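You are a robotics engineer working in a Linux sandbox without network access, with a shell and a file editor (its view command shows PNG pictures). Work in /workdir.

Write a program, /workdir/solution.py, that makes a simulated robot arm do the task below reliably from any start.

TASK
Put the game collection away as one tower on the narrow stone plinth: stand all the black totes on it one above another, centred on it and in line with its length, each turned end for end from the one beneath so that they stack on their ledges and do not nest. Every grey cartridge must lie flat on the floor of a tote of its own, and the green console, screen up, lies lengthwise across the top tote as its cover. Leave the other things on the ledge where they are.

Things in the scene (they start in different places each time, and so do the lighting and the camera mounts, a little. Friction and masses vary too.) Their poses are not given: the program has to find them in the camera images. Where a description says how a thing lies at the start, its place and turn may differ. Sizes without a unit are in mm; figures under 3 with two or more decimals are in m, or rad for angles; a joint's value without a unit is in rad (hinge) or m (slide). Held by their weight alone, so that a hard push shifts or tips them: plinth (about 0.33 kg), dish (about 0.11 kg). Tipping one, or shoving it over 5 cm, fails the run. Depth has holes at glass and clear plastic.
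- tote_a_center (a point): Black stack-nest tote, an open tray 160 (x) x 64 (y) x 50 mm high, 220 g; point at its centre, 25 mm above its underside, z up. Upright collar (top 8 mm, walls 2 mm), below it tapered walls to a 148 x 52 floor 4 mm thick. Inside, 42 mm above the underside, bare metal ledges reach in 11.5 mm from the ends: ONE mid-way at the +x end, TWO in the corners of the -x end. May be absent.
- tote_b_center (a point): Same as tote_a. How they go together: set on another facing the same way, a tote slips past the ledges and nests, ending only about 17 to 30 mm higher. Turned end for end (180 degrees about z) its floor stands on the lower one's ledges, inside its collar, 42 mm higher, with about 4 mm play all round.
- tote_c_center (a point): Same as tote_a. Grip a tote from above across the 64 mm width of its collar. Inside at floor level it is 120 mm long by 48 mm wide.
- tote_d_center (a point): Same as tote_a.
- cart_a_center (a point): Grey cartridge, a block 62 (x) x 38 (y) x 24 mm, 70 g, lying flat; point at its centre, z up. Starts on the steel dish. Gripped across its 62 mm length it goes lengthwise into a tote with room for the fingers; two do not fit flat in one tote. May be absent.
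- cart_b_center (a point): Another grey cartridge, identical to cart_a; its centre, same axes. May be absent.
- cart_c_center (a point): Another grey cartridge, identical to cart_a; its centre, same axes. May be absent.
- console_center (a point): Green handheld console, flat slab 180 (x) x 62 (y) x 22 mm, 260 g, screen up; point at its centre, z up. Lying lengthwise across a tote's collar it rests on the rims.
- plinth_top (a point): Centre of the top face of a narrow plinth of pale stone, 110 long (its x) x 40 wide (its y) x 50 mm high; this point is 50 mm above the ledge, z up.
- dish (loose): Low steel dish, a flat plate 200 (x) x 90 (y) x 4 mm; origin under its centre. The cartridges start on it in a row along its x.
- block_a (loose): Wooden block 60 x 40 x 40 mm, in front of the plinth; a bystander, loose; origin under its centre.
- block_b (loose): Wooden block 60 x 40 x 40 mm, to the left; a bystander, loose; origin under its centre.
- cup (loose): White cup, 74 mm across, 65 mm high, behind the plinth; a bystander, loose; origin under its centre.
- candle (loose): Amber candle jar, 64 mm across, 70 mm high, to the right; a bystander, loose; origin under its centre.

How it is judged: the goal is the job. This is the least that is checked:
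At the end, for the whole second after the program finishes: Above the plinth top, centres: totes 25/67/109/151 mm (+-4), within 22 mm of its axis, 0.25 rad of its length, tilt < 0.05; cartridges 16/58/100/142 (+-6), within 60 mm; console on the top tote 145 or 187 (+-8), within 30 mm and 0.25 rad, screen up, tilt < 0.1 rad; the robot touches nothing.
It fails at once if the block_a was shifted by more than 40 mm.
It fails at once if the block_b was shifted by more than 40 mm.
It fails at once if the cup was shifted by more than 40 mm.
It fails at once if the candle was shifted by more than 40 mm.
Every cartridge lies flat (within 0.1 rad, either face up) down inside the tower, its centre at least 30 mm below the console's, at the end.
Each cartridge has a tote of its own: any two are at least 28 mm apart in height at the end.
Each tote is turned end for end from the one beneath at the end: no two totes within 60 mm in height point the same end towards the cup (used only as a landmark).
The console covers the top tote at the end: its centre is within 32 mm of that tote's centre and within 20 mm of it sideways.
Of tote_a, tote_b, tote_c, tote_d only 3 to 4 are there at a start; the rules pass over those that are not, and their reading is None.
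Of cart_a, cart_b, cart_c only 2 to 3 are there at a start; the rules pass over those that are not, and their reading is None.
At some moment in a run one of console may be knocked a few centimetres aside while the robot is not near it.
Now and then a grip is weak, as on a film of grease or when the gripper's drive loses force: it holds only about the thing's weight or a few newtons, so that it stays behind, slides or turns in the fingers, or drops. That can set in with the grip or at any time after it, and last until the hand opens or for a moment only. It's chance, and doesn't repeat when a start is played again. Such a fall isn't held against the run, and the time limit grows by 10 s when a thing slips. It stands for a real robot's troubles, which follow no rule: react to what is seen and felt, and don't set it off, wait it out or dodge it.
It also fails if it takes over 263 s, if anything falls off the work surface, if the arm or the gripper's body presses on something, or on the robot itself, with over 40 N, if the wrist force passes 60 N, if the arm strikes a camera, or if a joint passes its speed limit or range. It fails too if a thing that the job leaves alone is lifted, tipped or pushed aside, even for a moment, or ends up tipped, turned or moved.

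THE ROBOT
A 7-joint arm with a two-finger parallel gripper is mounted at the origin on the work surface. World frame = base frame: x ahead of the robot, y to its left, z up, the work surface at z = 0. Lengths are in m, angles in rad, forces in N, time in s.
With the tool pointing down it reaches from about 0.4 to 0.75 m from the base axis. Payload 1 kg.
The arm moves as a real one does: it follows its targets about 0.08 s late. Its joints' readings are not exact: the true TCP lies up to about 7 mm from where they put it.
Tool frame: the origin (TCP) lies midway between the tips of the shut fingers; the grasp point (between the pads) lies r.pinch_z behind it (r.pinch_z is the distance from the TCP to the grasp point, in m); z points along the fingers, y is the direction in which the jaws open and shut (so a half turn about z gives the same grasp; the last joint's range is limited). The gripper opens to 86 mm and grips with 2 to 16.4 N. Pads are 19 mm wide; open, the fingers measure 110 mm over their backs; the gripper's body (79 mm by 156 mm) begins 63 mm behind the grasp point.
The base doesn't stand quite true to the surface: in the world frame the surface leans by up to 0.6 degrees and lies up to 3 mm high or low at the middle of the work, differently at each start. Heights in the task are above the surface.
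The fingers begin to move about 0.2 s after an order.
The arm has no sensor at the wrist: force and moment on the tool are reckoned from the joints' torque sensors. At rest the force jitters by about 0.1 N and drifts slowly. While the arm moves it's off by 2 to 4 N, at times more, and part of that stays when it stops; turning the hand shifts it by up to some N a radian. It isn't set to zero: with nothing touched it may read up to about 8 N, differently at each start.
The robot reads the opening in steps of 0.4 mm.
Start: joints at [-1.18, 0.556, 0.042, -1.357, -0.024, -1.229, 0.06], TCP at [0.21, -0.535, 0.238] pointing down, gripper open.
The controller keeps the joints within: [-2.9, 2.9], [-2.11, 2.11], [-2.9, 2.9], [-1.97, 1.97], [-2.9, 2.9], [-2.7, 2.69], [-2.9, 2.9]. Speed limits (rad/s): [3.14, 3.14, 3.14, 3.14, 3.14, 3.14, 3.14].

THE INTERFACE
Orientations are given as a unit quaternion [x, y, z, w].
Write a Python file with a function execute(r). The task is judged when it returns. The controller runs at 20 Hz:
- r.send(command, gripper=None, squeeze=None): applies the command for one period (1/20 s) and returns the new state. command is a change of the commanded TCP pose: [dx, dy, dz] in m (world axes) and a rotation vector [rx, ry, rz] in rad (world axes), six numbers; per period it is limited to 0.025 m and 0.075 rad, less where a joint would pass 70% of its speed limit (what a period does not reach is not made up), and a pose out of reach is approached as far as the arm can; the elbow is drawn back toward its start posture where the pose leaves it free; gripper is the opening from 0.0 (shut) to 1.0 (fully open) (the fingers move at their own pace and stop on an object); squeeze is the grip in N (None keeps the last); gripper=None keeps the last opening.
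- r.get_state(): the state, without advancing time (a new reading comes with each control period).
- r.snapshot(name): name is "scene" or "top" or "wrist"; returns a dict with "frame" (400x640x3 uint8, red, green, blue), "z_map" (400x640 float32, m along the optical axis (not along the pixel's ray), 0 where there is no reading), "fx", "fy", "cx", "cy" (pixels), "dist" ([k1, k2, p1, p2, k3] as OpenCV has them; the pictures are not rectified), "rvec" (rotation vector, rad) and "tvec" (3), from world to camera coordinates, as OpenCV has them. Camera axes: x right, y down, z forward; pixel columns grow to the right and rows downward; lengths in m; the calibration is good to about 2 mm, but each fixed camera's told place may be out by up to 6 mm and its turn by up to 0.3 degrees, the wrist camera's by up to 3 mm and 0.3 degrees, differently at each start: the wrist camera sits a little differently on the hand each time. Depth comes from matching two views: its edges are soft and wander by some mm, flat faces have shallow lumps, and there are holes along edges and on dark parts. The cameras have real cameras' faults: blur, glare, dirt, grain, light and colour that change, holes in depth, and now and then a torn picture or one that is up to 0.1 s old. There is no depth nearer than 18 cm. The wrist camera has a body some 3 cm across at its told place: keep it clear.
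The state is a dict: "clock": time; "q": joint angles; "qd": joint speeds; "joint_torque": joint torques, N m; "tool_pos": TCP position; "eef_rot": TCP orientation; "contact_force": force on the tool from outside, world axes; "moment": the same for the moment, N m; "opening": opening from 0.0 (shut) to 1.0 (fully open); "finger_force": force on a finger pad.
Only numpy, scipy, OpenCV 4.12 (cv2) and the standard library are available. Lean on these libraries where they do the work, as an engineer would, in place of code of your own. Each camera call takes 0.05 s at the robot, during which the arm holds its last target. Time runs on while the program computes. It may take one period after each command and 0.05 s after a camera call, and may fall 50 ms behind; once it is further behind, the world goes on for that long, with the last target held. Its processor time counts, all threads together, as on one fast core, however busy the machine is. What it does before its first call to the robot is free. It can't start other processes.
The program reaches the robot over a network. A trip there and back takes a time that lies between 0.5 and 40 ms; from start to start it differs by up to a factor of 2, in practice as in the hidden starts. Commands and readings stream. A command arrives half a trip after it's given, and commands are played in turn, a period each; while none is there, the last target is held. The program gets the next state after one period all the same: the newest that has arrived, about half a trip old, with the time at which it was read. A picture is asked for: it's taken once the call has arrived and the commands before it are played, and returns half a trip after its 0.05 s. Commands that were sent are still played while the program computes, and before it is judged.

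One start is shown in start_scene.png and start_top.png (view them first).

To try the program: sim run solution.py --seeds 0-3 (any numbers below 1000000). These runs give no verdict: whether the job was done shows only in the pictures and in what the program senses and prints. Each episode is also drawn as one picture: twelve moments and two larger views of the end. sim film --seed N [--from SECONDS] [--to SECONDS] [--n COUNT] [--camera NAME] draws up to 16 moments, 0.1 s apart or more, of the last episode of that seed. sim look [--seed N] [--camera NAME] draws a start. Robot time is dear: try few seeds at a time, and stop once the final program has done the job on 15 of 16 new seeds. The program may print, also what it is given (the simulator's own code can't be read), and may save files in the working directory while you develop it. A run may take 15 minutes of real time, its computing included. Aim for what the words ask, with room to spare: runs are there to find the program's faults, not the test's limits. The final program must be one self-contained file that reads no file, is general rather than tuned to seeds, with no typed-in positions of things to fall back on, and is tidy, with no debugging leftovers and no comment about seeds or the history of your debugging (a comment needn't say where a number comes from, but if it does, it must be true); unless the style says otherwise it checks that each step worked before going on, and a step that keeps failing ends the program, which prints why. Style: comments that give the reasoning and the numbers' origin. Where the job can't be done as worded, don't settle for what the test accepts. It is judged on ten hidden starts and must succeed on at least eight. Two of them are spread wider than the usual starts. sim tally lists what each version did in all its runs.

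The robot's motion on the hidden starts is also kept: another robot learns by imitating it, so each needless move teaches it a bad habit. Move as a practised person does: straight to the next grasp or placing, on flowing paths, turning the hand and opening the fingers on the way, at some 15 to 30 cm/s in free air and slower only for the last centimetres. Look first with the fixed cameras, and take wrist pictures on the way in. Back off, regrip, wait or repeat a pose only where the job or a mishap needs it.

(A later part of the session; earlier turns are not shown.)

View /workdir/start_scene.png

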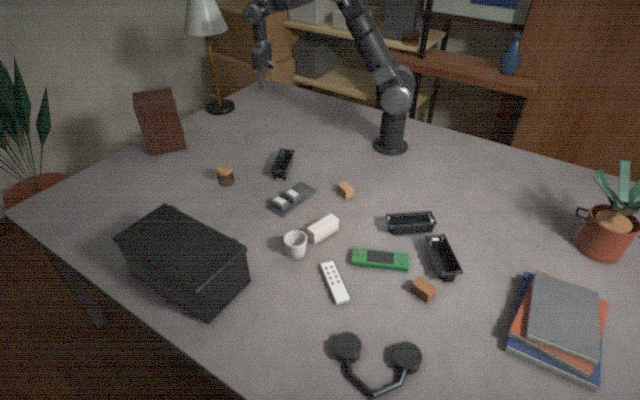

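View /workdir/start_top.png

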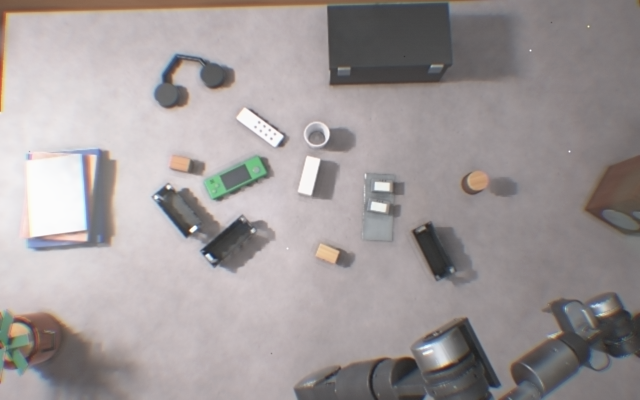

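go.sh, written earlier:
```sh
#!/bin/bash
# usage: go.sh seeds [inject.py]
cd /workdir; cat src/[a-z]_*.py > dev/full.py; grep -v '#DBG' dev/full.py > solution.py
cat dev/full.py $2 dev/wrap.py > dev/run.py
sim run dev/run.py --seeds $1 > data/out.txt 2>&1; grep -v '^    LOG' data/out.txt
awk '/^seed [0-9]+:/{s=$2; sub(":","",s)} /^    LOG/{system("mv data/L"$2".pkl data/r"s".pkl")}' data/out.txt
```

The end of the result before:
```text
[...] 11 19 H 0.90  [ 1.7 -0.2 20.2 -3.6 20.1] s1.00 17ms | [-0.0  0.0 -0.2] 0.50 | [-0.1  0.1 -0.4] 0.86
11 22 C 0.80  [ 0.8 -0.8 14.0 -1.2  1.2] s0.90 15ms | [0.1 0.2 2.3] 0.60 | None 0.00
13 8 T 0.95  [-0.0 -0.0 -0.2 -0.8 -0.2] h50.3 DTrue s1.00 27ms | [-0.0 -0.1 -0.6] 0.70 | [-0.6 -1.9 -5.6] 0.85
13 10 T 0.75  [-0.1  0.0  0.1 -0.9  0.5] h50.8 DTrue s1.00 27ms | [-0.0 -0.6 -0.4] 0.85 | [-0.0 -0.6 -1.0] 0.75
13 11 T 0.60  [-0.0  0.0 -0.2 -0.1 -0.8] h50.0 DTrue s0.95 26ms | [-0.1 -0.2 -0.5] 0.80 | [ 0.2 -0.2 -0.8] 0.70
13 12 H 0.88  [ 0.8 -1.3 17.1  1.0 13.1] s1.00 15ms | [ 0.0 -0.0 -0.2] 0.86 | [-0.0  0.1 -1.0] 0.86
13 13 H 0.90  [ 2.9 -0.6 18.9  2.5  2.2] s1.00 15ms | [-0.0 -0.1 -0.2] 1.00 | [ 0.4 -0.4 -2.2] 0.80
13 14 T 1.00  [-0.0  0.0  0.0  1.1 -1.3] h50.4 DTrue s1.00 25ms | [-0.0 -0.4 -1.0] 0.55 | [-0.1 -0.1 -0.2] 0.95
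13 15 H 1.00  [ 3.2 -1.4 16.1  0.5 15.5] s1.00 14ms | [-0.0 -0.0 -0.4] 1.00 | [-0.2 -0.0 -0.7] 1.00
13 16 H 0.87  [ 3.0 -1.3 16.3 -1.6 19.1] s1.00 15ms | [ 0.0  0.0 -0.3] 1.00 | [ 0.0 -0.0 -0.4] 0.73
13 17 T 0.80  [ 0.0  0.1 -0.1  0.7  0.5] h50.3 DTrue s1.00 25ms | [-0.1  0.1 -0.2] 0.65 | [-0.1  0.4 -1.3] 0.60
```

```bash
cd /workdir; cat > dev/ed.py <<'E'
def sub(f,*pairs):
    f='/workdir/src/'+f; s=open(f).read()
    for a,b in zip(pairs[::2],pairs[1::2]):
        assert s.count(a)==1,(f,s.count(a),a)
        s=s.replace(a,b)
    open(f,'w').write(s)
E
python3 - <<'E'
import sys; sys.path.insert(0,'dev'); from ed import sub
sub('b_view.py','''        return compose(p, offsets[merit.sum(1).argmax()])''','''        # Taking one wall's inner edge for its outer one mimics a change in height; hence the toll.
        return compose(p, offsets[(merit.sum(1) - 100 * np.abs(offsets[:, 2])).argmax()])''')
sub('f_read.py','''            and abs(top[2] - floor - SIZE["cartridge"][2]) < 0.005)''','''            and top[2] - floor < 0.032)     # 24 mm lying flat, 38 mm on its side''')
sub('c_survey.py','''        return row[:3]
''','''        row = row[:3]
        if len(row) > 1:
            # They lie about square to the row, which shows their yaw better than the labels do.
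            a, b = max(itertools.combinations(row, 2), key=lambda pair: apart(*pair))
            yaw = np.arctan2(*(b - a)[1::-1]) + np.pi / 2
            for p in row:
                p[3] = yaw + np.clip(wrap(p[3] - yaw, np.pi), -0.1, 0.1)
        return row
''')
sub('h_robot.py','''        if in_hand_frame:
            view.camera = self.mount
''','''        view.hand = pose_of(view.camera @ np.linalg.inv(self.mount))
        if in_hand_frame:
            view.camera = self.mount
''','''        hand[3] = arm.goal[3] + wrap(hand[3] - arm.goal[3])
        hand[3] = hand[3] if abs(hand[3] - np.arctan2(hand[1], hand[0])) < 3.4 else facing(hand, hand[3])
        if abs(hand[3] - arm.goal[3]) > 0.5 or self.world.tower_gap(thing, hand) < 0.025:
            arm.line(np.r_[hand[:2], arm.goal[2] - 0.005, hand[3:]], 0.13)
''','''        if abs(wrap(hand[3] - arm.goal[3])) < 0.4:      # never a full turn for a small correction
            hand[3] = arm.goal[3] + wrap(hand[3] - arm.goal[3])
        if abs(hand[3] - arm.goal[3]) > 0.4:
            self.travel(np.r_[hand[:2], arm.goal[2], hand[3:]])
        elif self.world.tower_gap(thing, hand) < 0.025:
            arm.line(np.r_[hand[:2], arm.goal[2] - 0.005, hand[3:]], 0.13)
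''','''arm.line(hand - pose(z=0.006), 0.016)''','''arm.line(hand - pose(z=0.008), 0.016)''')
sub('b_view.py','''        self.hidden = np.zeros(self.depth.shape, np.uint8)   # pixels covered by the robot
''','''        self.hidden = np.zeros(self.depth.shape, np.uint8)   # pixels covered by the robot
        self.hand = None                                     # its pose, for a wrist picture
''')
sub('i_job.py','''        # The top camera may have mistaken a tote's ends; the hand then turns on its way down.
        if thing.kind == "tote" and not self.check_contents(view, thing) and tilt(thing.pose) < 0.1:
            return False
''','''        if thing.kind == "tote" and not self.check_contents(view, thing):
            return False
''','''        self.grip(thing, *self.usual_grasp(view, thing, way), width)
''','''        if abs(wrap(grasps(thing)[way][3] - view.hand[3])) > np.pi / 2:
            return False    # its ends were mistaken, so another grasp or order may be better
        self.grip(thing, *self.usual_grasp(view, thing, way), width)
''','''            held, _ = self.observe(f"the {kind} in the hand", lambda v: read_held(v, kind, self.held),
                                   in_hand_frame=True)
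''','''            try:
                held, _ = self.observe(f"the {kind} in the hand",
                                       lambda v: read_held(v, kind, self.held), in_hand_frame=True)
            except NotSeen as reason:
                print(f"{reason}; going by touch")
                held = self.held
''','''        seen, _ = self.observe("the tote on the tower", lambda v: read_held(v, "tote", self.held),
                               in_hand_frame=True)
        tote.pose = compose(self.arm.measured(), seen)
''','''        seen, view = self.observe("the tote on the tower", lambda v: read_held(
            v, "tote", compose(inverse(v.hand), tote.pose)), in_hand_frame=True)
        tote.pose = compose(view.hand, seen)
''','''        thing.pose = found
''','''        thing.pose = found
        if thing.kind == "tote":    # which end is which decides how the hand must come in
            exact = read_thing(view, thing)
            thing.pose = found if exact is None else exact
''')
E
cat > dev/inj.py <<'E'
import random as _rd
_IS=dict(t=None,n=0,left=0,on=False,w=0)
_G=_rd.Random()
def _INJECT(s,c,g,q):
    a=s.job.arm; S=_IS
    if a.held_width and not S['on']:
        S['on']=True; k=s.job.thing.kind if s.job.thing else '?'
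        S['t']=s.t+_G.uniform(.6,3.0) if _G.random()<.6 and S['n']<7 else None; S['w']=a.held_width
    if not a.held_width: S['on']=False; S['t']=None
    if S['t'] and s.t>S['t'] and g==0:
        S['t']=None; S['left']=3; S['n']+=1; print('INJECT',s.job.thing.kind,a.measured()[:3].round(3),'tower dist',round(apart(a.measured(),s.job.world.plinth),3))
    if S['left'] and g==0:
        S['left']-=1; g=(S['w']+.004)/.086
    else: S['left']=0
    return c,g,q
E
dev/go.sh 30-33 dev/inj.py | grep -v -e 'down f' -e '  held' -e contents
```

```text
seed 30: ran (80.7 s, 1.87 s of it while the program computed)
  peaks (forces smoothed over 0.04 s; joint_speed as a share of its limit): {'wrist_N': 44.82, 'joint_speed': 0.7}
  printed:
    [  0.0] found 3 totes and 2 cartridges
    [  9.6] INJECT cartridge [0.418 0.29  0.056] tower dist 0.309
    [ 10.0] mishap: it slipped out of the fingers
    [ 10.1] mishap: the hand ran into something
    [ 10.1] mishap: the hand ran into something
    [ 10.2] mishap: the hand ran into something
    [ 11.7]    located cartridge [0.39611768 0.29447064 0.02390165 2.89661406 0.         0.        ]
    [ 18.2] INJECT cartridge [ 0.39  -0.219  0.13 ] tower dist 0.214
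    [ 18.7] mishap: it slipped out of the fingers
    [ 19.6]    located cartridge [ 0.282      -0.21        0.02097602  1.57079633  0.          0.        ]
    [ 24.6] INJECT cartridge [ 0.417 -0.22   0.075] tower dist 0.208
    [ 25.0] mishap: it slipped out of the fingers
    [ 26.2]    located cartridge [ 0.422      -0.222       0.02642516  1.57079633  0.          0.        ]
    [ 33.8]    tower off [-0.8  0.8  0.4 -0.3 -2.1  1.5]
    [ 41.0]    tower off [-1.1 -0.4 -0.1 -3.6 -5.6  2.2]
    [ 46.5] INJECT tote [ 0.448 -0.064  0.209] tower dist 0.049
    [ 47.0] mishap: it slipped out of the fingers
    [ 47.7]    located tote [ 0.47       -0.02        0.19040456  3.14159265  0.          0.        ]
    [ 48.6]    tower off [   1.2   17.7  -10.2 -105.1   88.6 -731. ]
    [ 49.9] mishap: a finger met something beside the tote
    [ 51.9]    located tote [ 0.4621239  -0.02144991  0.19049551  3.06176267  0.          0.        ]
    [ 55.5] mishap: the wrist camera does not find the tote
    [ 56.8]    located tote [0.45504504 0.00110777 0.19065811 3.06765371 0.         0.        ]
    [ 59.7]    tower off [   0.2   20.9   -8.7 -147.2   86.6 -697.2]
    [ 61.4] mishap: the fingers missed the tote
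    [ 62.8]    located tote [ 0.45223679 -0.00981946  0.18578708  3.11834099  0.          0.        ]
    [ 63.1]    tower off [  -1.2   22.2   -3.8 -147.8   31.  -366.6]
    [ 67.8]    tower off [ -1.    2.   -3.5 -11.3  46.5   1.3]
    [ 67.8] mishap: the tote does not stand well on the tower
    [ 68.9]    located tote [ 0.46285602 -0.0176965   0.18986568  0.06241881  0.          0.        ]
    [ 69.5]    tower off [  -0.7   18.1   -8.4  -17.7   39.5 -671.7]
    [ 71.7] mishap: the fingers missed the tote
    [ 75.6]    located tote [0.45135233 0.09133442 0.0785393  0.05708078 0.         0.        ]
    [ 79.0] stopped: the tower has been knocked over
seed 31: ran (109.17 s, 5.72 s of it while the program computed)
  peaks (forces smoothed over 0.04 s; joint_speed as a share of its limit): {'wrist_N': 11.24, 'joint_speed': 0.71}
  printed:
    [  0.0] found 4 totes and 3 cartridges
    [  7.0] INJECT cartridge [ 0.558 -0.344  0.1  ] tower dist 0.275
    [  7.4] mishap: it slipped out of the fingers
    [  8.2]    located cartridge [ 0.602      -0.488       0.03812265  3.14159265  0.          0.        ]
    [ 20.0] INJECT cartridge [ 0.556 -0.39   0.072] tower dist 0.321
    [ 20.4] mishap: it slipped out of the fingers
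    [ 21.8]    located cartridge [ 0.56040002 -0.39520004  0.02807602  2.6779451   0.          0.        ]
    [ 43.4] INJECT tote [ 0.528 -0.069  0.099] tower dist 0.002
    [ 44.2]    tower off [-1.7 -0.5 -1.1 -8.9  5.9  8.5]
    [ 52.6]    tower off [ 0.7 -0.8 -0.4 -5.1 -9.2  9.4]
    [ 56.9] INJECT tote [0.523 0.038 0.198] tower dist 0.108
    [ 57.4] mishap: it slipped out of the fingers
    [ 60.6]    located tote [ 0.60900684 -0.11488277  0.10589049  0.72664237  0.          0.        ]
    [ 63.3]    tower now [ -0.8  -7.6  -0.6 -45.    4.5   0.5]
    [ 66.4] mishap: the wrist camera does not find the tote
    [ 70.8]    located tote [ 0.61336627 -0.10033663  0.10365394  1.47112766  0.          0.        ]
    [ 73.7]    tower now [ 0.  -0.2 -0.9  0.6  6.8  0.4]
    [ 76.4] mishap: the wrist camera does not find the tote
    [ 78.1]    located tote [0.36731519 0.0109572  0.03652351 0.06241881 0.         0.        ]
    [ 80.0]    tower now [-0.1  0.1 -0.9  0.1  3.5  0.4]
    [ 84.0] mishap: the wrist camera does not find the tote
    [ 85.5]    located tote [0.50288846 0.2374848  0.04739933 1.70632405 0.         0.        ]
    [ 88.9] mishap: the wrist camera does not find the tote
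    [ 90.3]    located tote [0.552      0.216      0.04982831 1.57079633 0.         0.        ]
    [ 92.9] mishap: the wrist camera does not find the tote
    [ 96.9]    located tote [ 0.62360004 -0.10680003  0.10741145  1.10714877  0.          0.        ]
    [101.0] mishap: the wrist camera does not find the tote
    [102.8]    located tote [ 0.39198166 -0.00939449  0.03886296  2.8501359   0.          0.        ]
    [104.8]    tower now [ 0.   0.  -0.8 -0.8  5.6  0.8]
    [107.4] mishap: the wrist camera does not find the tote
    [107.4] stopped: a step keeps failing: the wrist camera does not find the tote
seed 32: ran (90.17 s, 1.72 s of it while the program computed)
  peaks (forces smoothed over 0.04 s; joint_speed as a share of its limit): {'wrist_N': 17.71, 'joint_speed': 0.47}
  printed:
    [  0.0] found 3 totes and 2 cartridges
    [ 21.3] mishap: it slipped out of the fingers
    [ 22.1]    tower off [  38.7 -412.   -48.4 -814.3   -1.     7.2]
    [ 26.6] INJECT tote [ 0.463 -0.045  0.096] tower dist 0.004
    [ 27.3]    tower off [-2.4  1.  -0.4 -0.9  9.3 -8.3]
    [ 33.9] INJECT tote [ 0.465 -0.045  0.159] tower dist 0.001
    [ 34.4] mishap: the tote caught 12 mm above its seat
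    [ 36.4]    tower off [  -2.4    1.4   -6.1    5.3 -216.1   -8. ]
    [ 36.4] mishap: the tote does not stand well on the tower
    [ 37.5]    located tote [ 0.45620996 -0.04226787  0.14689946  3.0209689   0.          0.        ]
    [ 37.8]    tower off [  -4.2    1.1   -5.8    6.2 -203.6   -0.4]
    [ 41.4] mishap: the tote caught 7 mm above its seat
    [ 41.9] INJECT tote [ 0.458 -0.044  0.157] tower dist 0.009
    [ 42.4] mishap: it slipped out of the fingers
    [ 43.4]    tower off [  -9.7    1.4   -6.    -6.1 -201.6  -10. ]
    [ 46.0] INJECT tote [ 0.46  -0.041  0.178] tower dist 0.008
    [ 46.6] mishap: it slipped out of the fingers
    [ 47.6]    tower off [ -17.     3.4   -5.6    8.1 -209.2   -3.1]
    [ 51.2] mishap: the tote caught 9 mm above its seat
    [ 52.5] mishap: the tote caught 9 mm above its seat
    [ 57.2]    tower now [-9.1  3.9 -2.5  3.1  4.7  0.5]
    [ 63.4]    tower off [  -5.5    0.5   -3.    -3.  -176.6   -7.9]
    [ 63.4] mishap: the tote does not stand well on the tower
    [ 64.5]    located tote [ 0.43475146 -0.04355192  0.14793421  3.00452641  0.          0.        ]
    [ 65.1]    tower off [ -14.4    0.    -5.8   -1.6 -208.2   -2. ]
    [ 68.8] mishap: the tote caught 7 mm above its seat
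    [ 70.5]    tower off [ -10.5    0.9   -4.1   -4.  -203.4  -10.6]
    [ 70.5] mishap: the tote does not stand well on the tower
    [ 71.7]    located tote [ 0.43209232 -0.04326155  0.14946552  3.01723768  0.          0.        ]
    [ 72.3]    tower off [ -17.2    0.5   -5.7   -4.6 -203.8   -8.8]
    [ 75.9] mishap: the tote caught 8 mm above its seat
    [ 76.7] INJECT tote [ 0.45  -0.038  0.163] tower dist 0.018
    [ 77.1] mishap: the tote caught 12 mm above its seat
    [ 81.4]    tower now [ -7.2  -6.4  -1.4 158.8  11.8   0.3]
    [ 87.2] mishap: the tote caught 6 mm above its seat
    [ 88.5] mishap: the tote caught 6 mm above its seat
    [ 88.5] stopped: a step keeps failing: the tote caught 6 mm above its seat
seed 33: ran (49.52 s, 0.88 s of it while the program computed)
  peaks (forces smoothed over 0.04 s; joint_speed as a share of its limit): {'wrist_N': 28.7, 'joint_speed': 0.58}
  printed:
    [  0.0] found 4 totes and 3 cartridges
    [  9.0] INJECT cartridge [0.364 0.473 0.126] tower dist 0.482
    [  9.5] mishap: it slipped out of the fingers
    [ 10.4]    located cartridge [0.37870593 0.48882355 0.04149401 1.32581773 0.         0.        ]
    [ 20.8] INJECT cartridge [0.351 0.481 0.104] tower dist 0.496
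    [ 21.2] mishap: it slipped out of the fingers
    [ 22.3]    located cartridge [0.37830188 0.48305664 0.02813641 1.29249666 0.         0.        ]
    [ 27.9] INJECT cartridge [0.437 0.135 0.105] tower dist 0.221
    [ 28.4] mishap: it slipped out of the fingers
    [ 29.4]    located cartridge [0.44018463 0.10667693 0.02834378 0.51914614 0.         0.        ]
    [ 34.5] INJECT cartridge [0.526 0.178 0.097] tower dist 0.156
    [ 35.0] mishap: it slipped out of the fingers
    [ 35.9]    located cartridge [0.474      0.134      0.0658847  3.14159265 0.         0.        ]
    [ 38.5] mishap: a finger met something beside the cartridge
    [ 39.8]    located cartridge [0.47       0.134      0.06753205 3.14159265 0.         0.        ]
    [ 42.0] mishap: the fingers missed the cartridge
    [ 42.7] mishap: the hand ran into something
    [ 42.7] mishap: the hand ran into something
    [ 42.8] mishap: the hand ran into something
    [ 42.9] mishap: the hand ran into something
    [ 44.9]    located cartridge [0.468      0.132      0.06730148 3.14159265 0.         0.        ]
    [ 48.0] mishap: the fingers missed the cartridge
    [ 48.0] stopped: a step keeps failing: the fingers missed the cartridge
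seed 30 drawn, picture: /workdir/pics/film_27_30.png
seed 31 drawn, picture: /workdir/pics/film_27_31.png
seed 32 drawn, picture: /workdir/pics/film_27_32.png
seed 33 drawn, picture: /workdir/pics/film_27_33.png
4 run
```

```bash
cd /workdir; python3 dev/show.py 30 44 81; cp data/v.png data/a.png; python3 dev/show.py 32 22 66; cp data/v.png data/b.png; python3 dev/show.py 33 8 50; cp data/v.png data/c.png; python3 dev/show.py 31 53 72; cp data/v.png data/d.png; grep -A45 'seed 32: ran' data/out.txt | cut -c1-170
```

View /workdir/data/a.png

View /workdir/data/b.png

View /workdir/data/c.png

View /workdir/data/d.png

```text
seed 32: ran (90.17 s, 1.72 s of it while the program computed)
  peaks (forces smoothed over 0.04 s; joint_speed as a share of its limit): {'wrist_N': 17.71, 'joint_speed': 0.47}
  printed:
    [  0.0] found 3 totes and 2 cartridges
    [  9.6]    down felt=True short=0.2 err=[-1.6  1.7]
    [ 17.3]    down felt=False short=-6.6 err=[-0.4  0.3]
    [ 19.3]    contents True (array([ 0.0001, -0.0001, -0.0204]), np.True_)
    [ 21.3] mishap: it slipped out of the fingers
    [ 22.1]    contents True (array([ 0.0006, -0.0003, -0.0207]), np.True_)
    [ 22.1]    tower off [  38.7 -412.   -48.4 -814.3   -1.     7.2]
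    [ 26.1]    held [-0.      0.      0.0172  0.      0.0111 -0.    ] -> [ 0.0012  0.0007  0.018  -0.0015 -0.0041 -0.    ]
    [ 26.6] INJECT tote [ 0.463 -0.045  0.096] tower dist 0.004
    [ 26.9]    down felt=True short=3.1 err=[ 0.4 -0.2]
    [ 27.3]    tower off [-2.4  1.  -0.4 -0.9  9.3 -8.3]
    [ 29.7]    contents False None
    [ 33.6]    held [0.0007 0.     0.0167 0.     0.011  0.    ] -> [ 0.0019  0.0006  0.0175 -0.0009  0.0049 -0.    ]
    [ 33.9] INJECT tote [ 0.465 -0.045  0.159] tower dist 0.001
    [ 34.4]    down felt=True short=11.5 err=[ 0.2 -0.1]
    [ 34.4] mishap: the tote caught 12 mm above its seat
    [ 34.5]    held [ 0.0019  0.0006  0.0175 -0.0009  0.0049 -0.    ] -> [-0.     -0.0002  0.001  -0.0003  0.0422 -0.    ]
    [ 36.1]    down felt=True short=-4.6 err=[-0.5 -0.4]
    [ 36.4]    tower off [  -2.4    1.4   -6.1    5.3 -216.1   -8. ]
    [ 36.4] mishap: the tote does not stand well on the tower
    [ 37.5]    located tote [ 0.45620996 -0.04226787  0.14689946  3.0209689   0.          0.        ]
    [ 37.8]    contents False None
    [ 37.8]    tower off [  -4.2    1.1   -5.8    6.2 -203.6   -0.4]
    [ 40.4]    held [ 0.0019  0.      0.0167 -0.     -0.1939 -0.    ] -> [ 0.0037  0.0006  0.0169 -0.0011 -0.186   0.    ]
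    [ 41.4]    down felt=True short=7.0 err=[-0.5 -0.4]
    [ 41.4] mishap: the tote caught 7 mm above its seat
    [ 41.8]    held [ 0.0037  0.0006  0.0169 -0.0011 -0.186   0.    ] -> [ 0.0044  0.0006  0.0169 -0.0028 -0.2214 -0.    ]
    [ 41.9] INJECT tote [ 0.458 -0.044  0.157] tower dist 0.009
    [ 42.4] mishap: it slipped out of the fingers
    [ 43.4]    contents False None
    [ 43.4]    tower off [  -9.7    1.4   -6.    -6.1 -201.6  -10. ]
    [ 46.0] INJECT tote [ 0.46  -0.041  0.178] tower dist 0.008
    [ 46.1]    held [-0.0001  0.      0.0168  0.     -0.1922  0.    ] -> [ 0.0008  0.0007  0.0166  0.0014 -0.1898 -0.    ]
    [ 46.6] mishap: it slipped out of the fingers
    [ 47.6]    contents False None
    [ 47.6]    tower off [ -17.     3.4   -5.6    8.1 -209.2   -3.1]
    [ 50.3]    held [-0.0001  0.      0.0168 -0.     -0.2001  0.    ] -> [ 0.0016  0.0005  0.0163 -0.0002 -0.1909  0.    ]
    [ 51.2]    down felt=True short=8.8 err=[-0.2 -0.5]
    [ 51.2] mishap: the tote caught 9 mm above its seat
    [ 51.4]    held [ 0.0016  0.0005  0.0163 -0.0002 -0.1909  0.    ] -> [ 0.0007  0.0006  0.0162 -0.0007 -0.1975  0.    ]
    [ 52.5]    down felt=True short=8.9 err=[-0.7  0.2]
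    [ 52.5] mishap: the tote caught 9 mm above its seat
    [ 55.2]    down felt=True short=4.0 err=[-0.6 -2. ]
```

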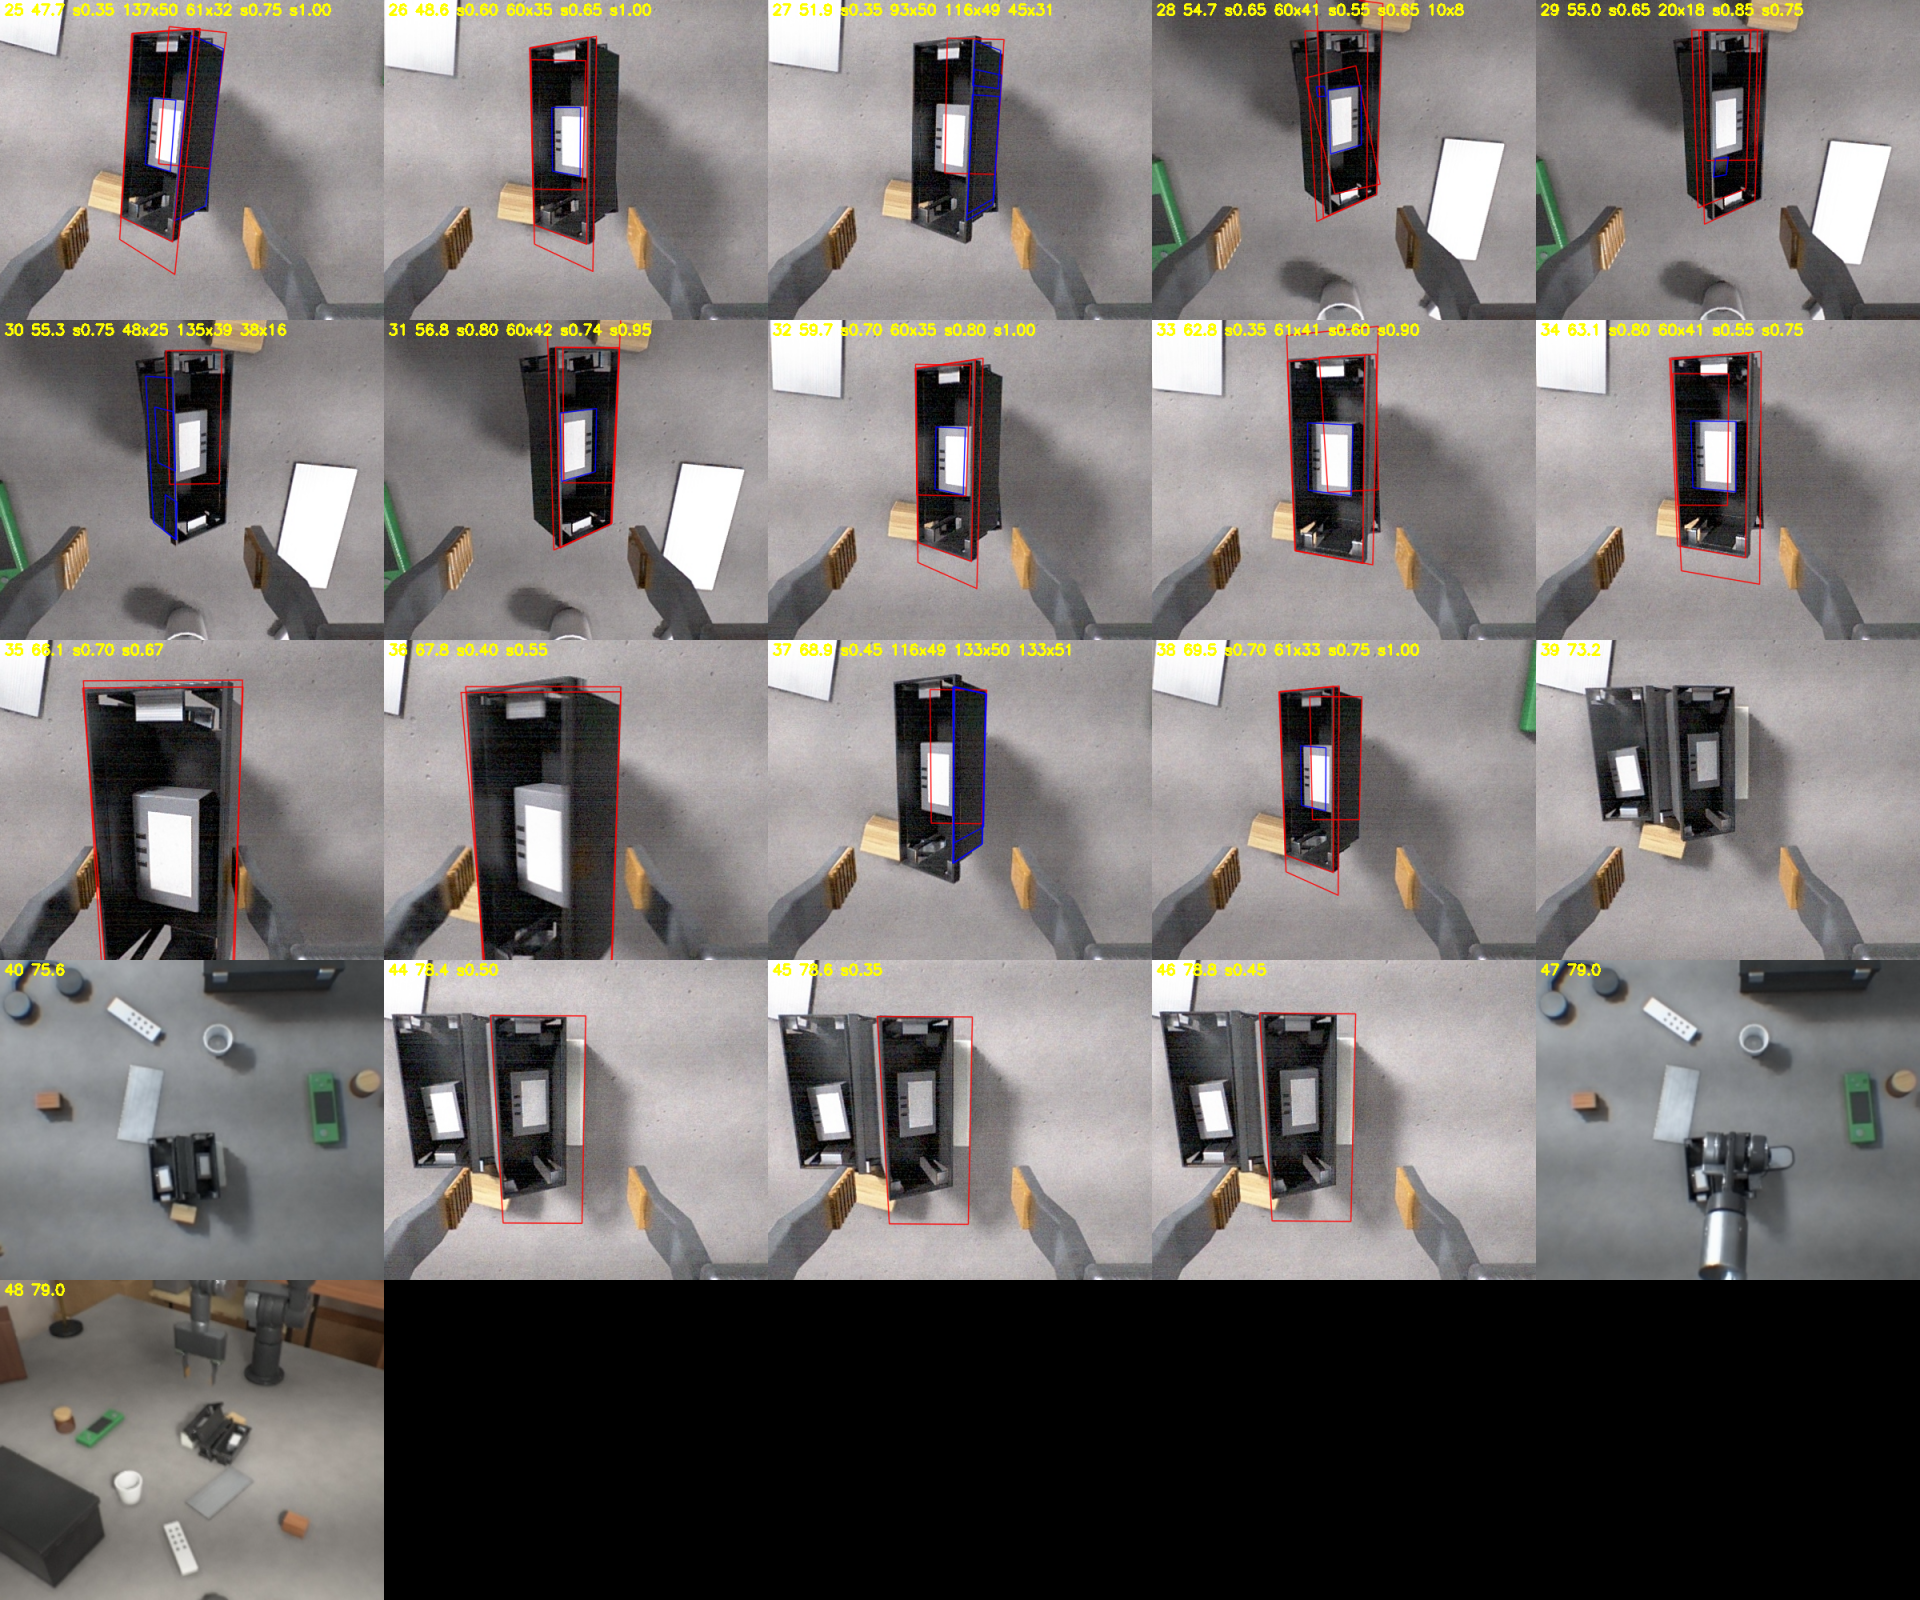

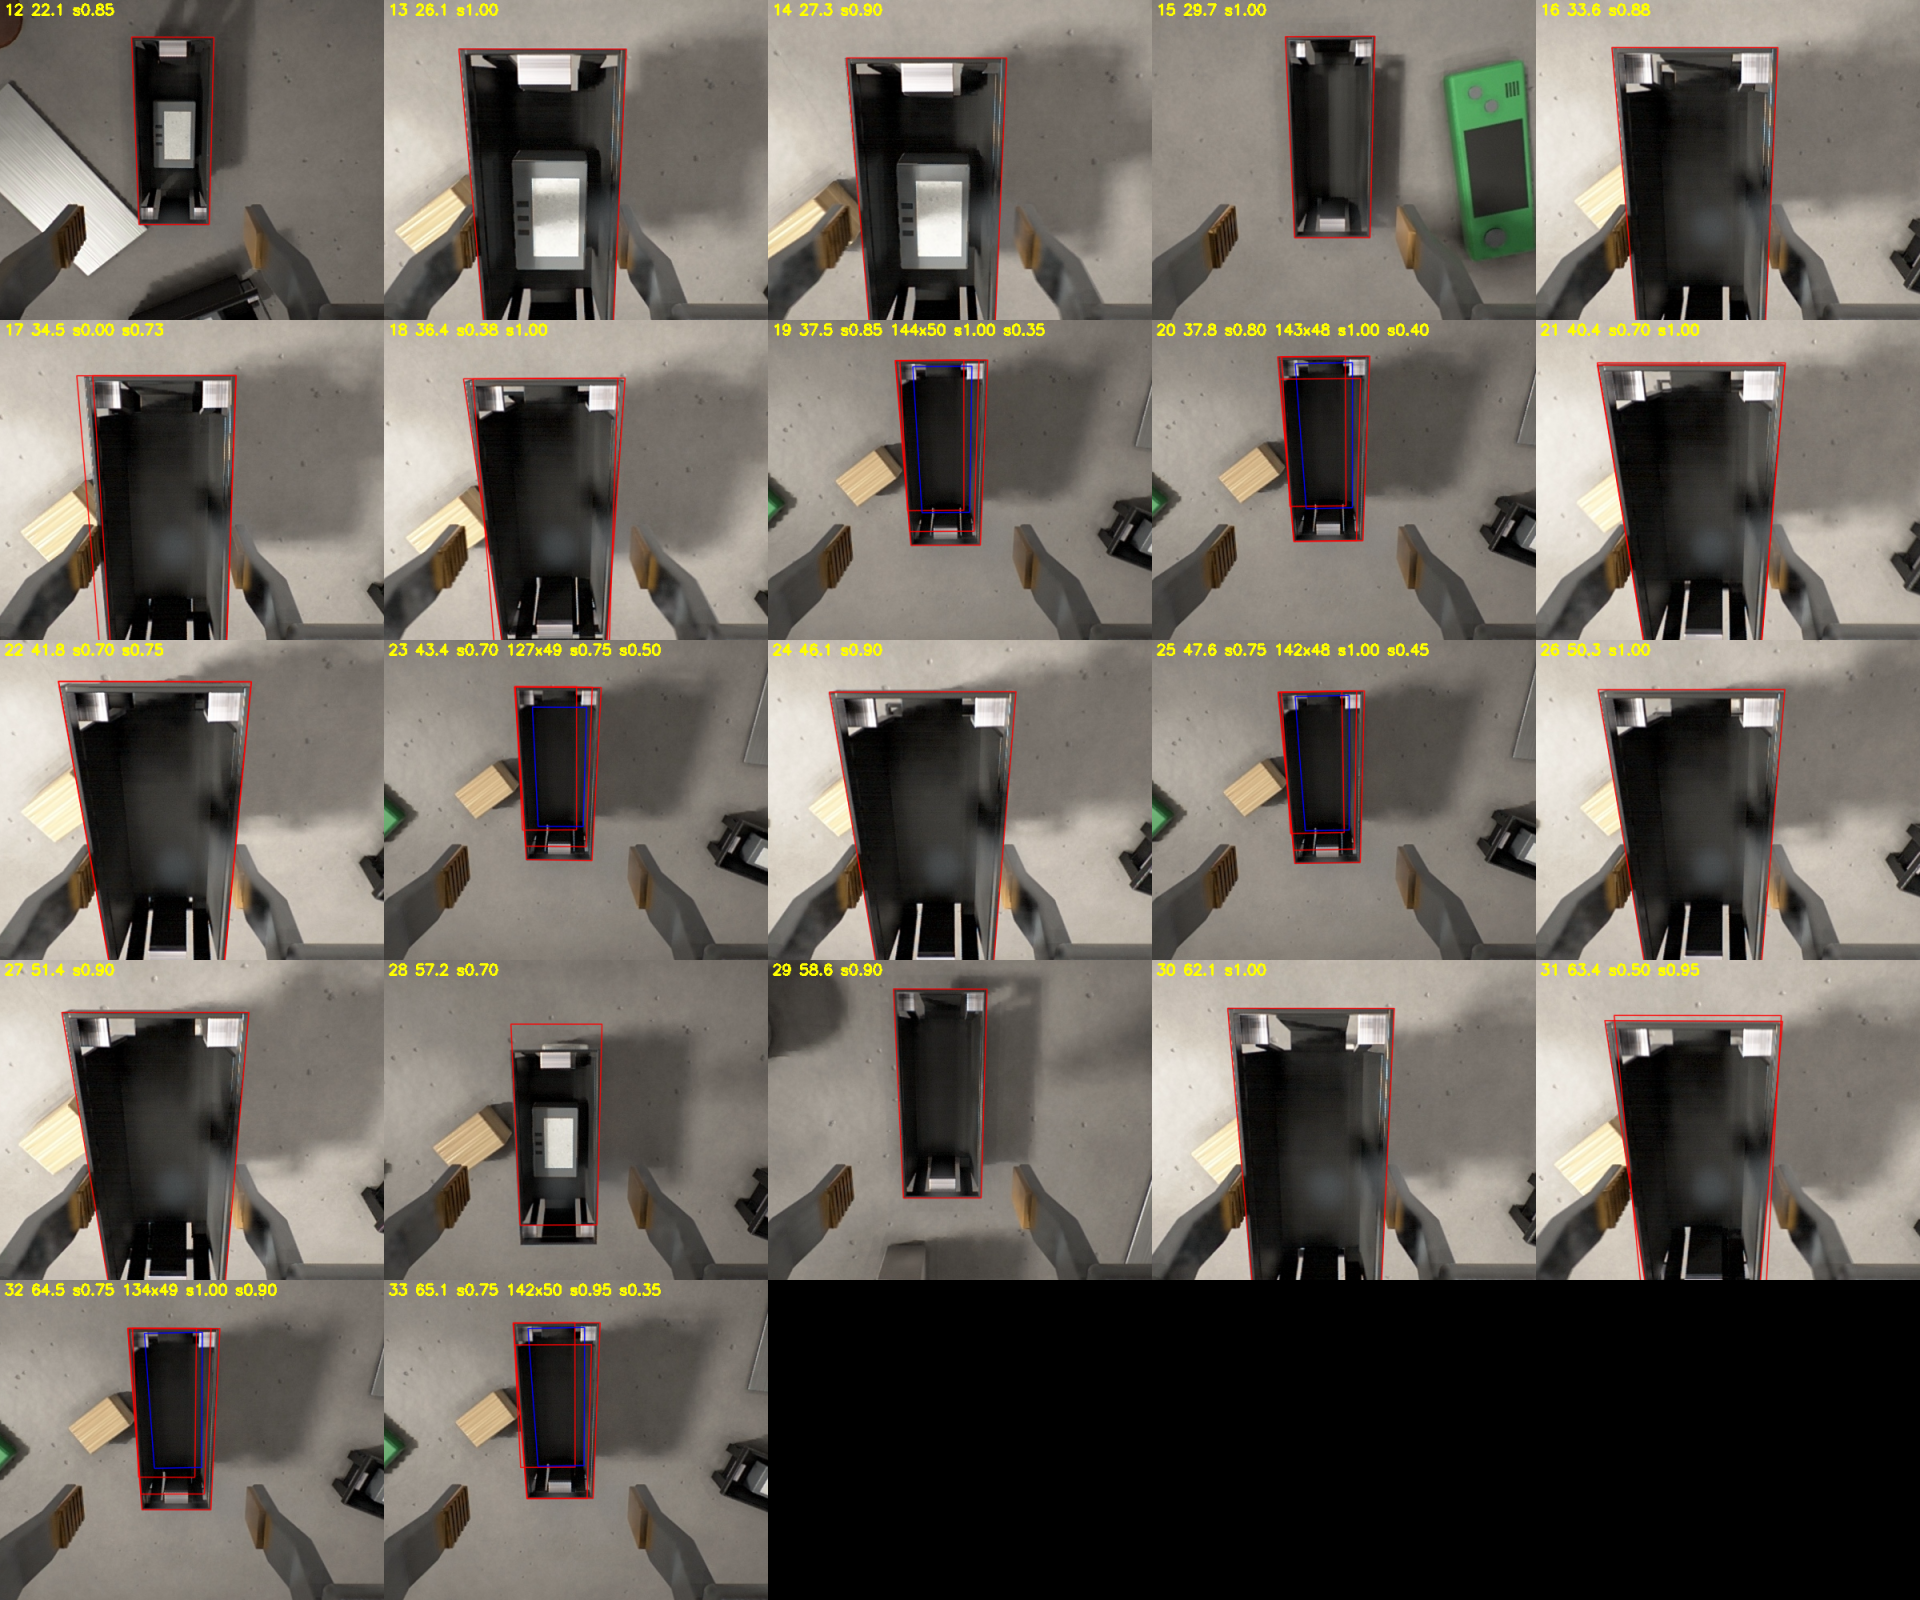

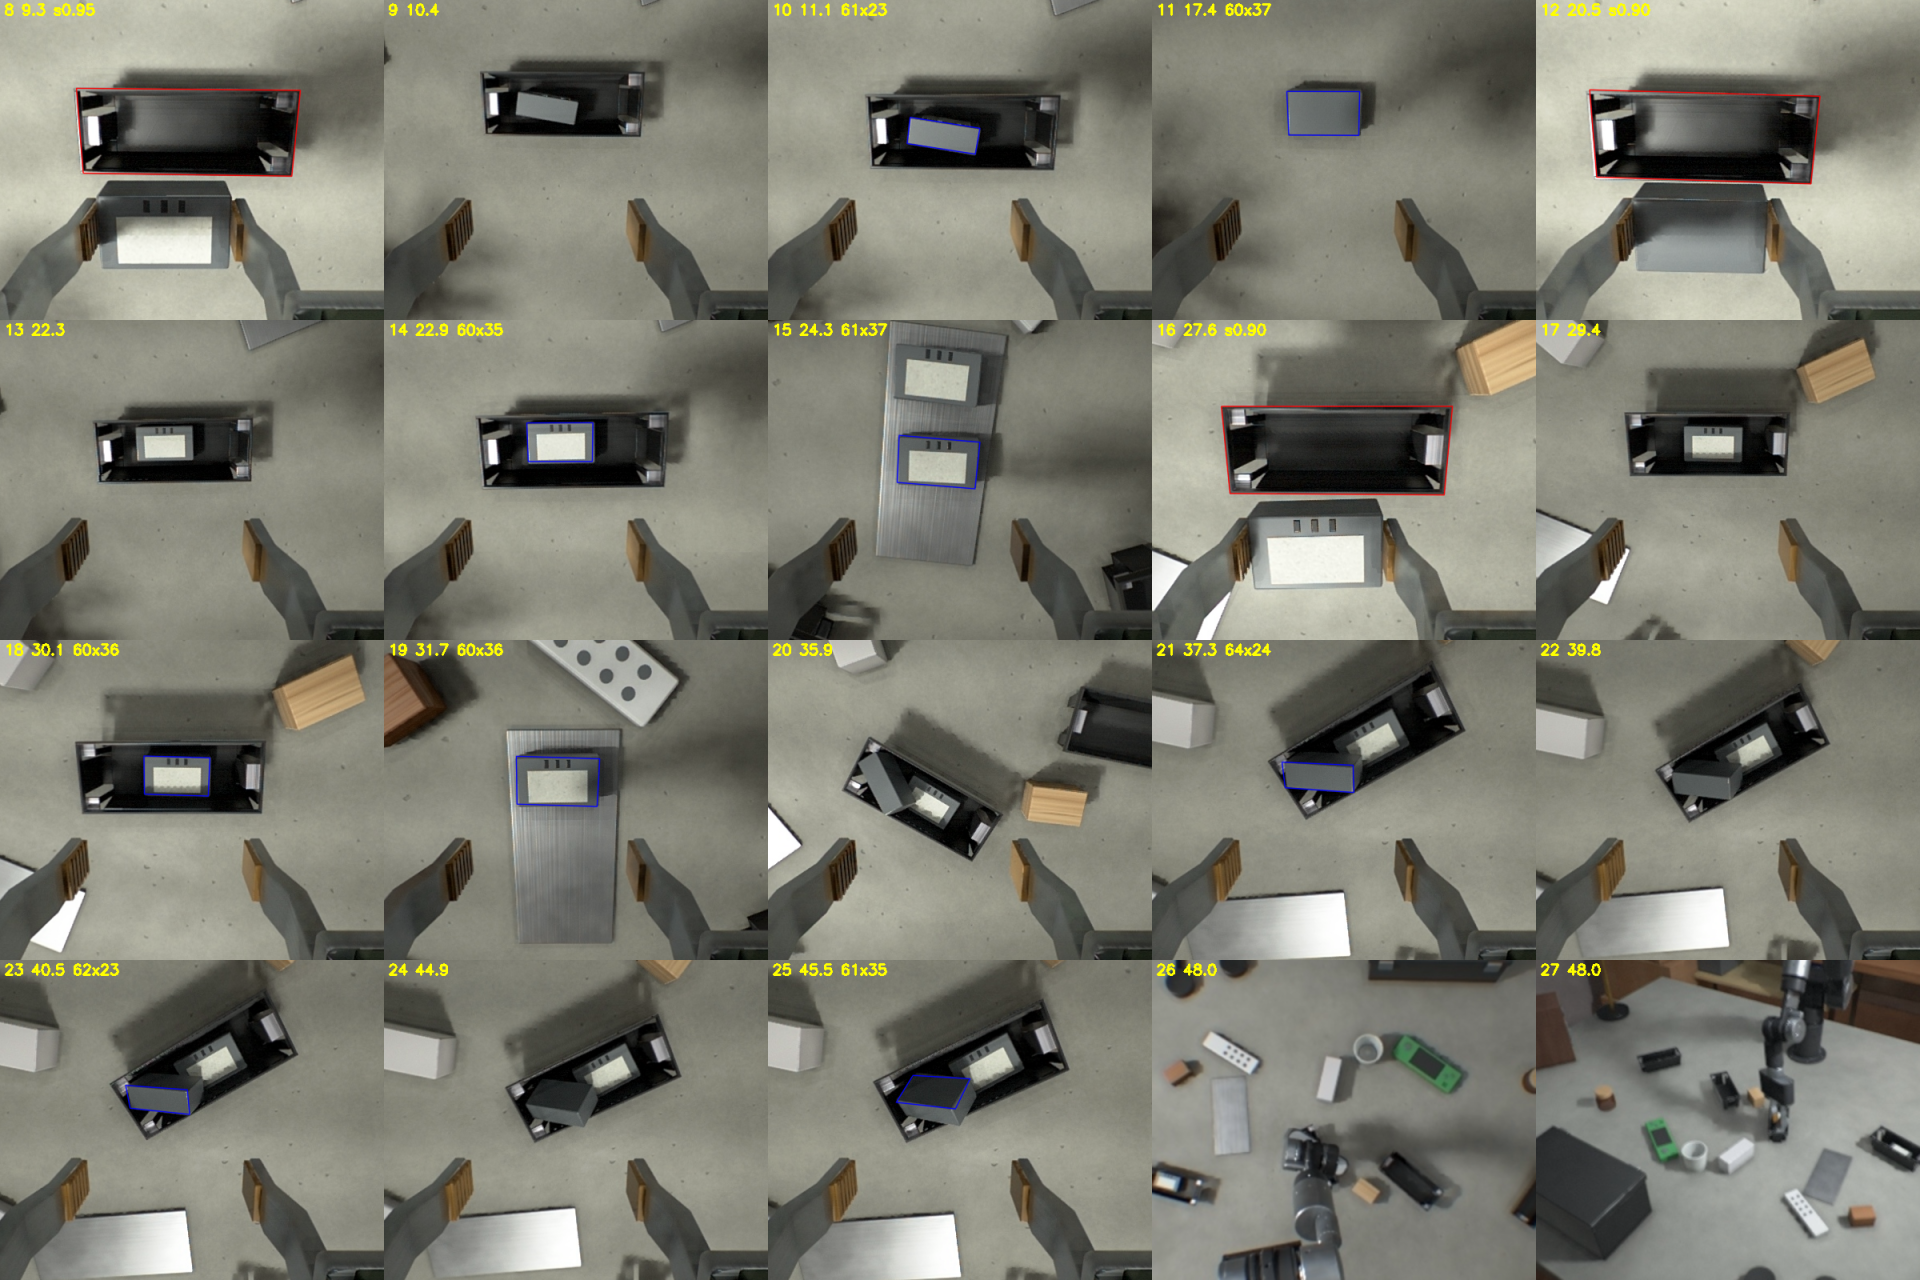

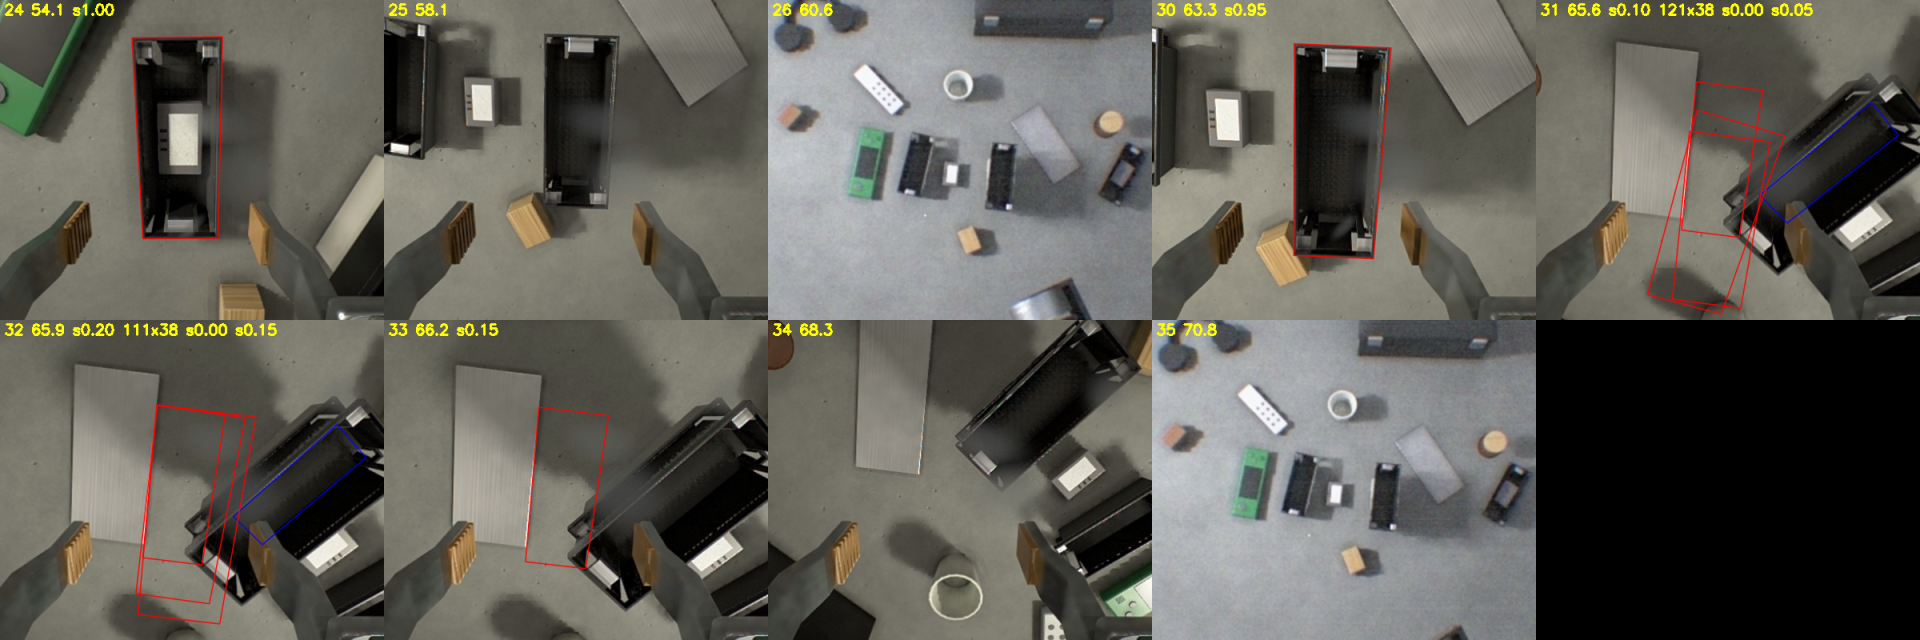

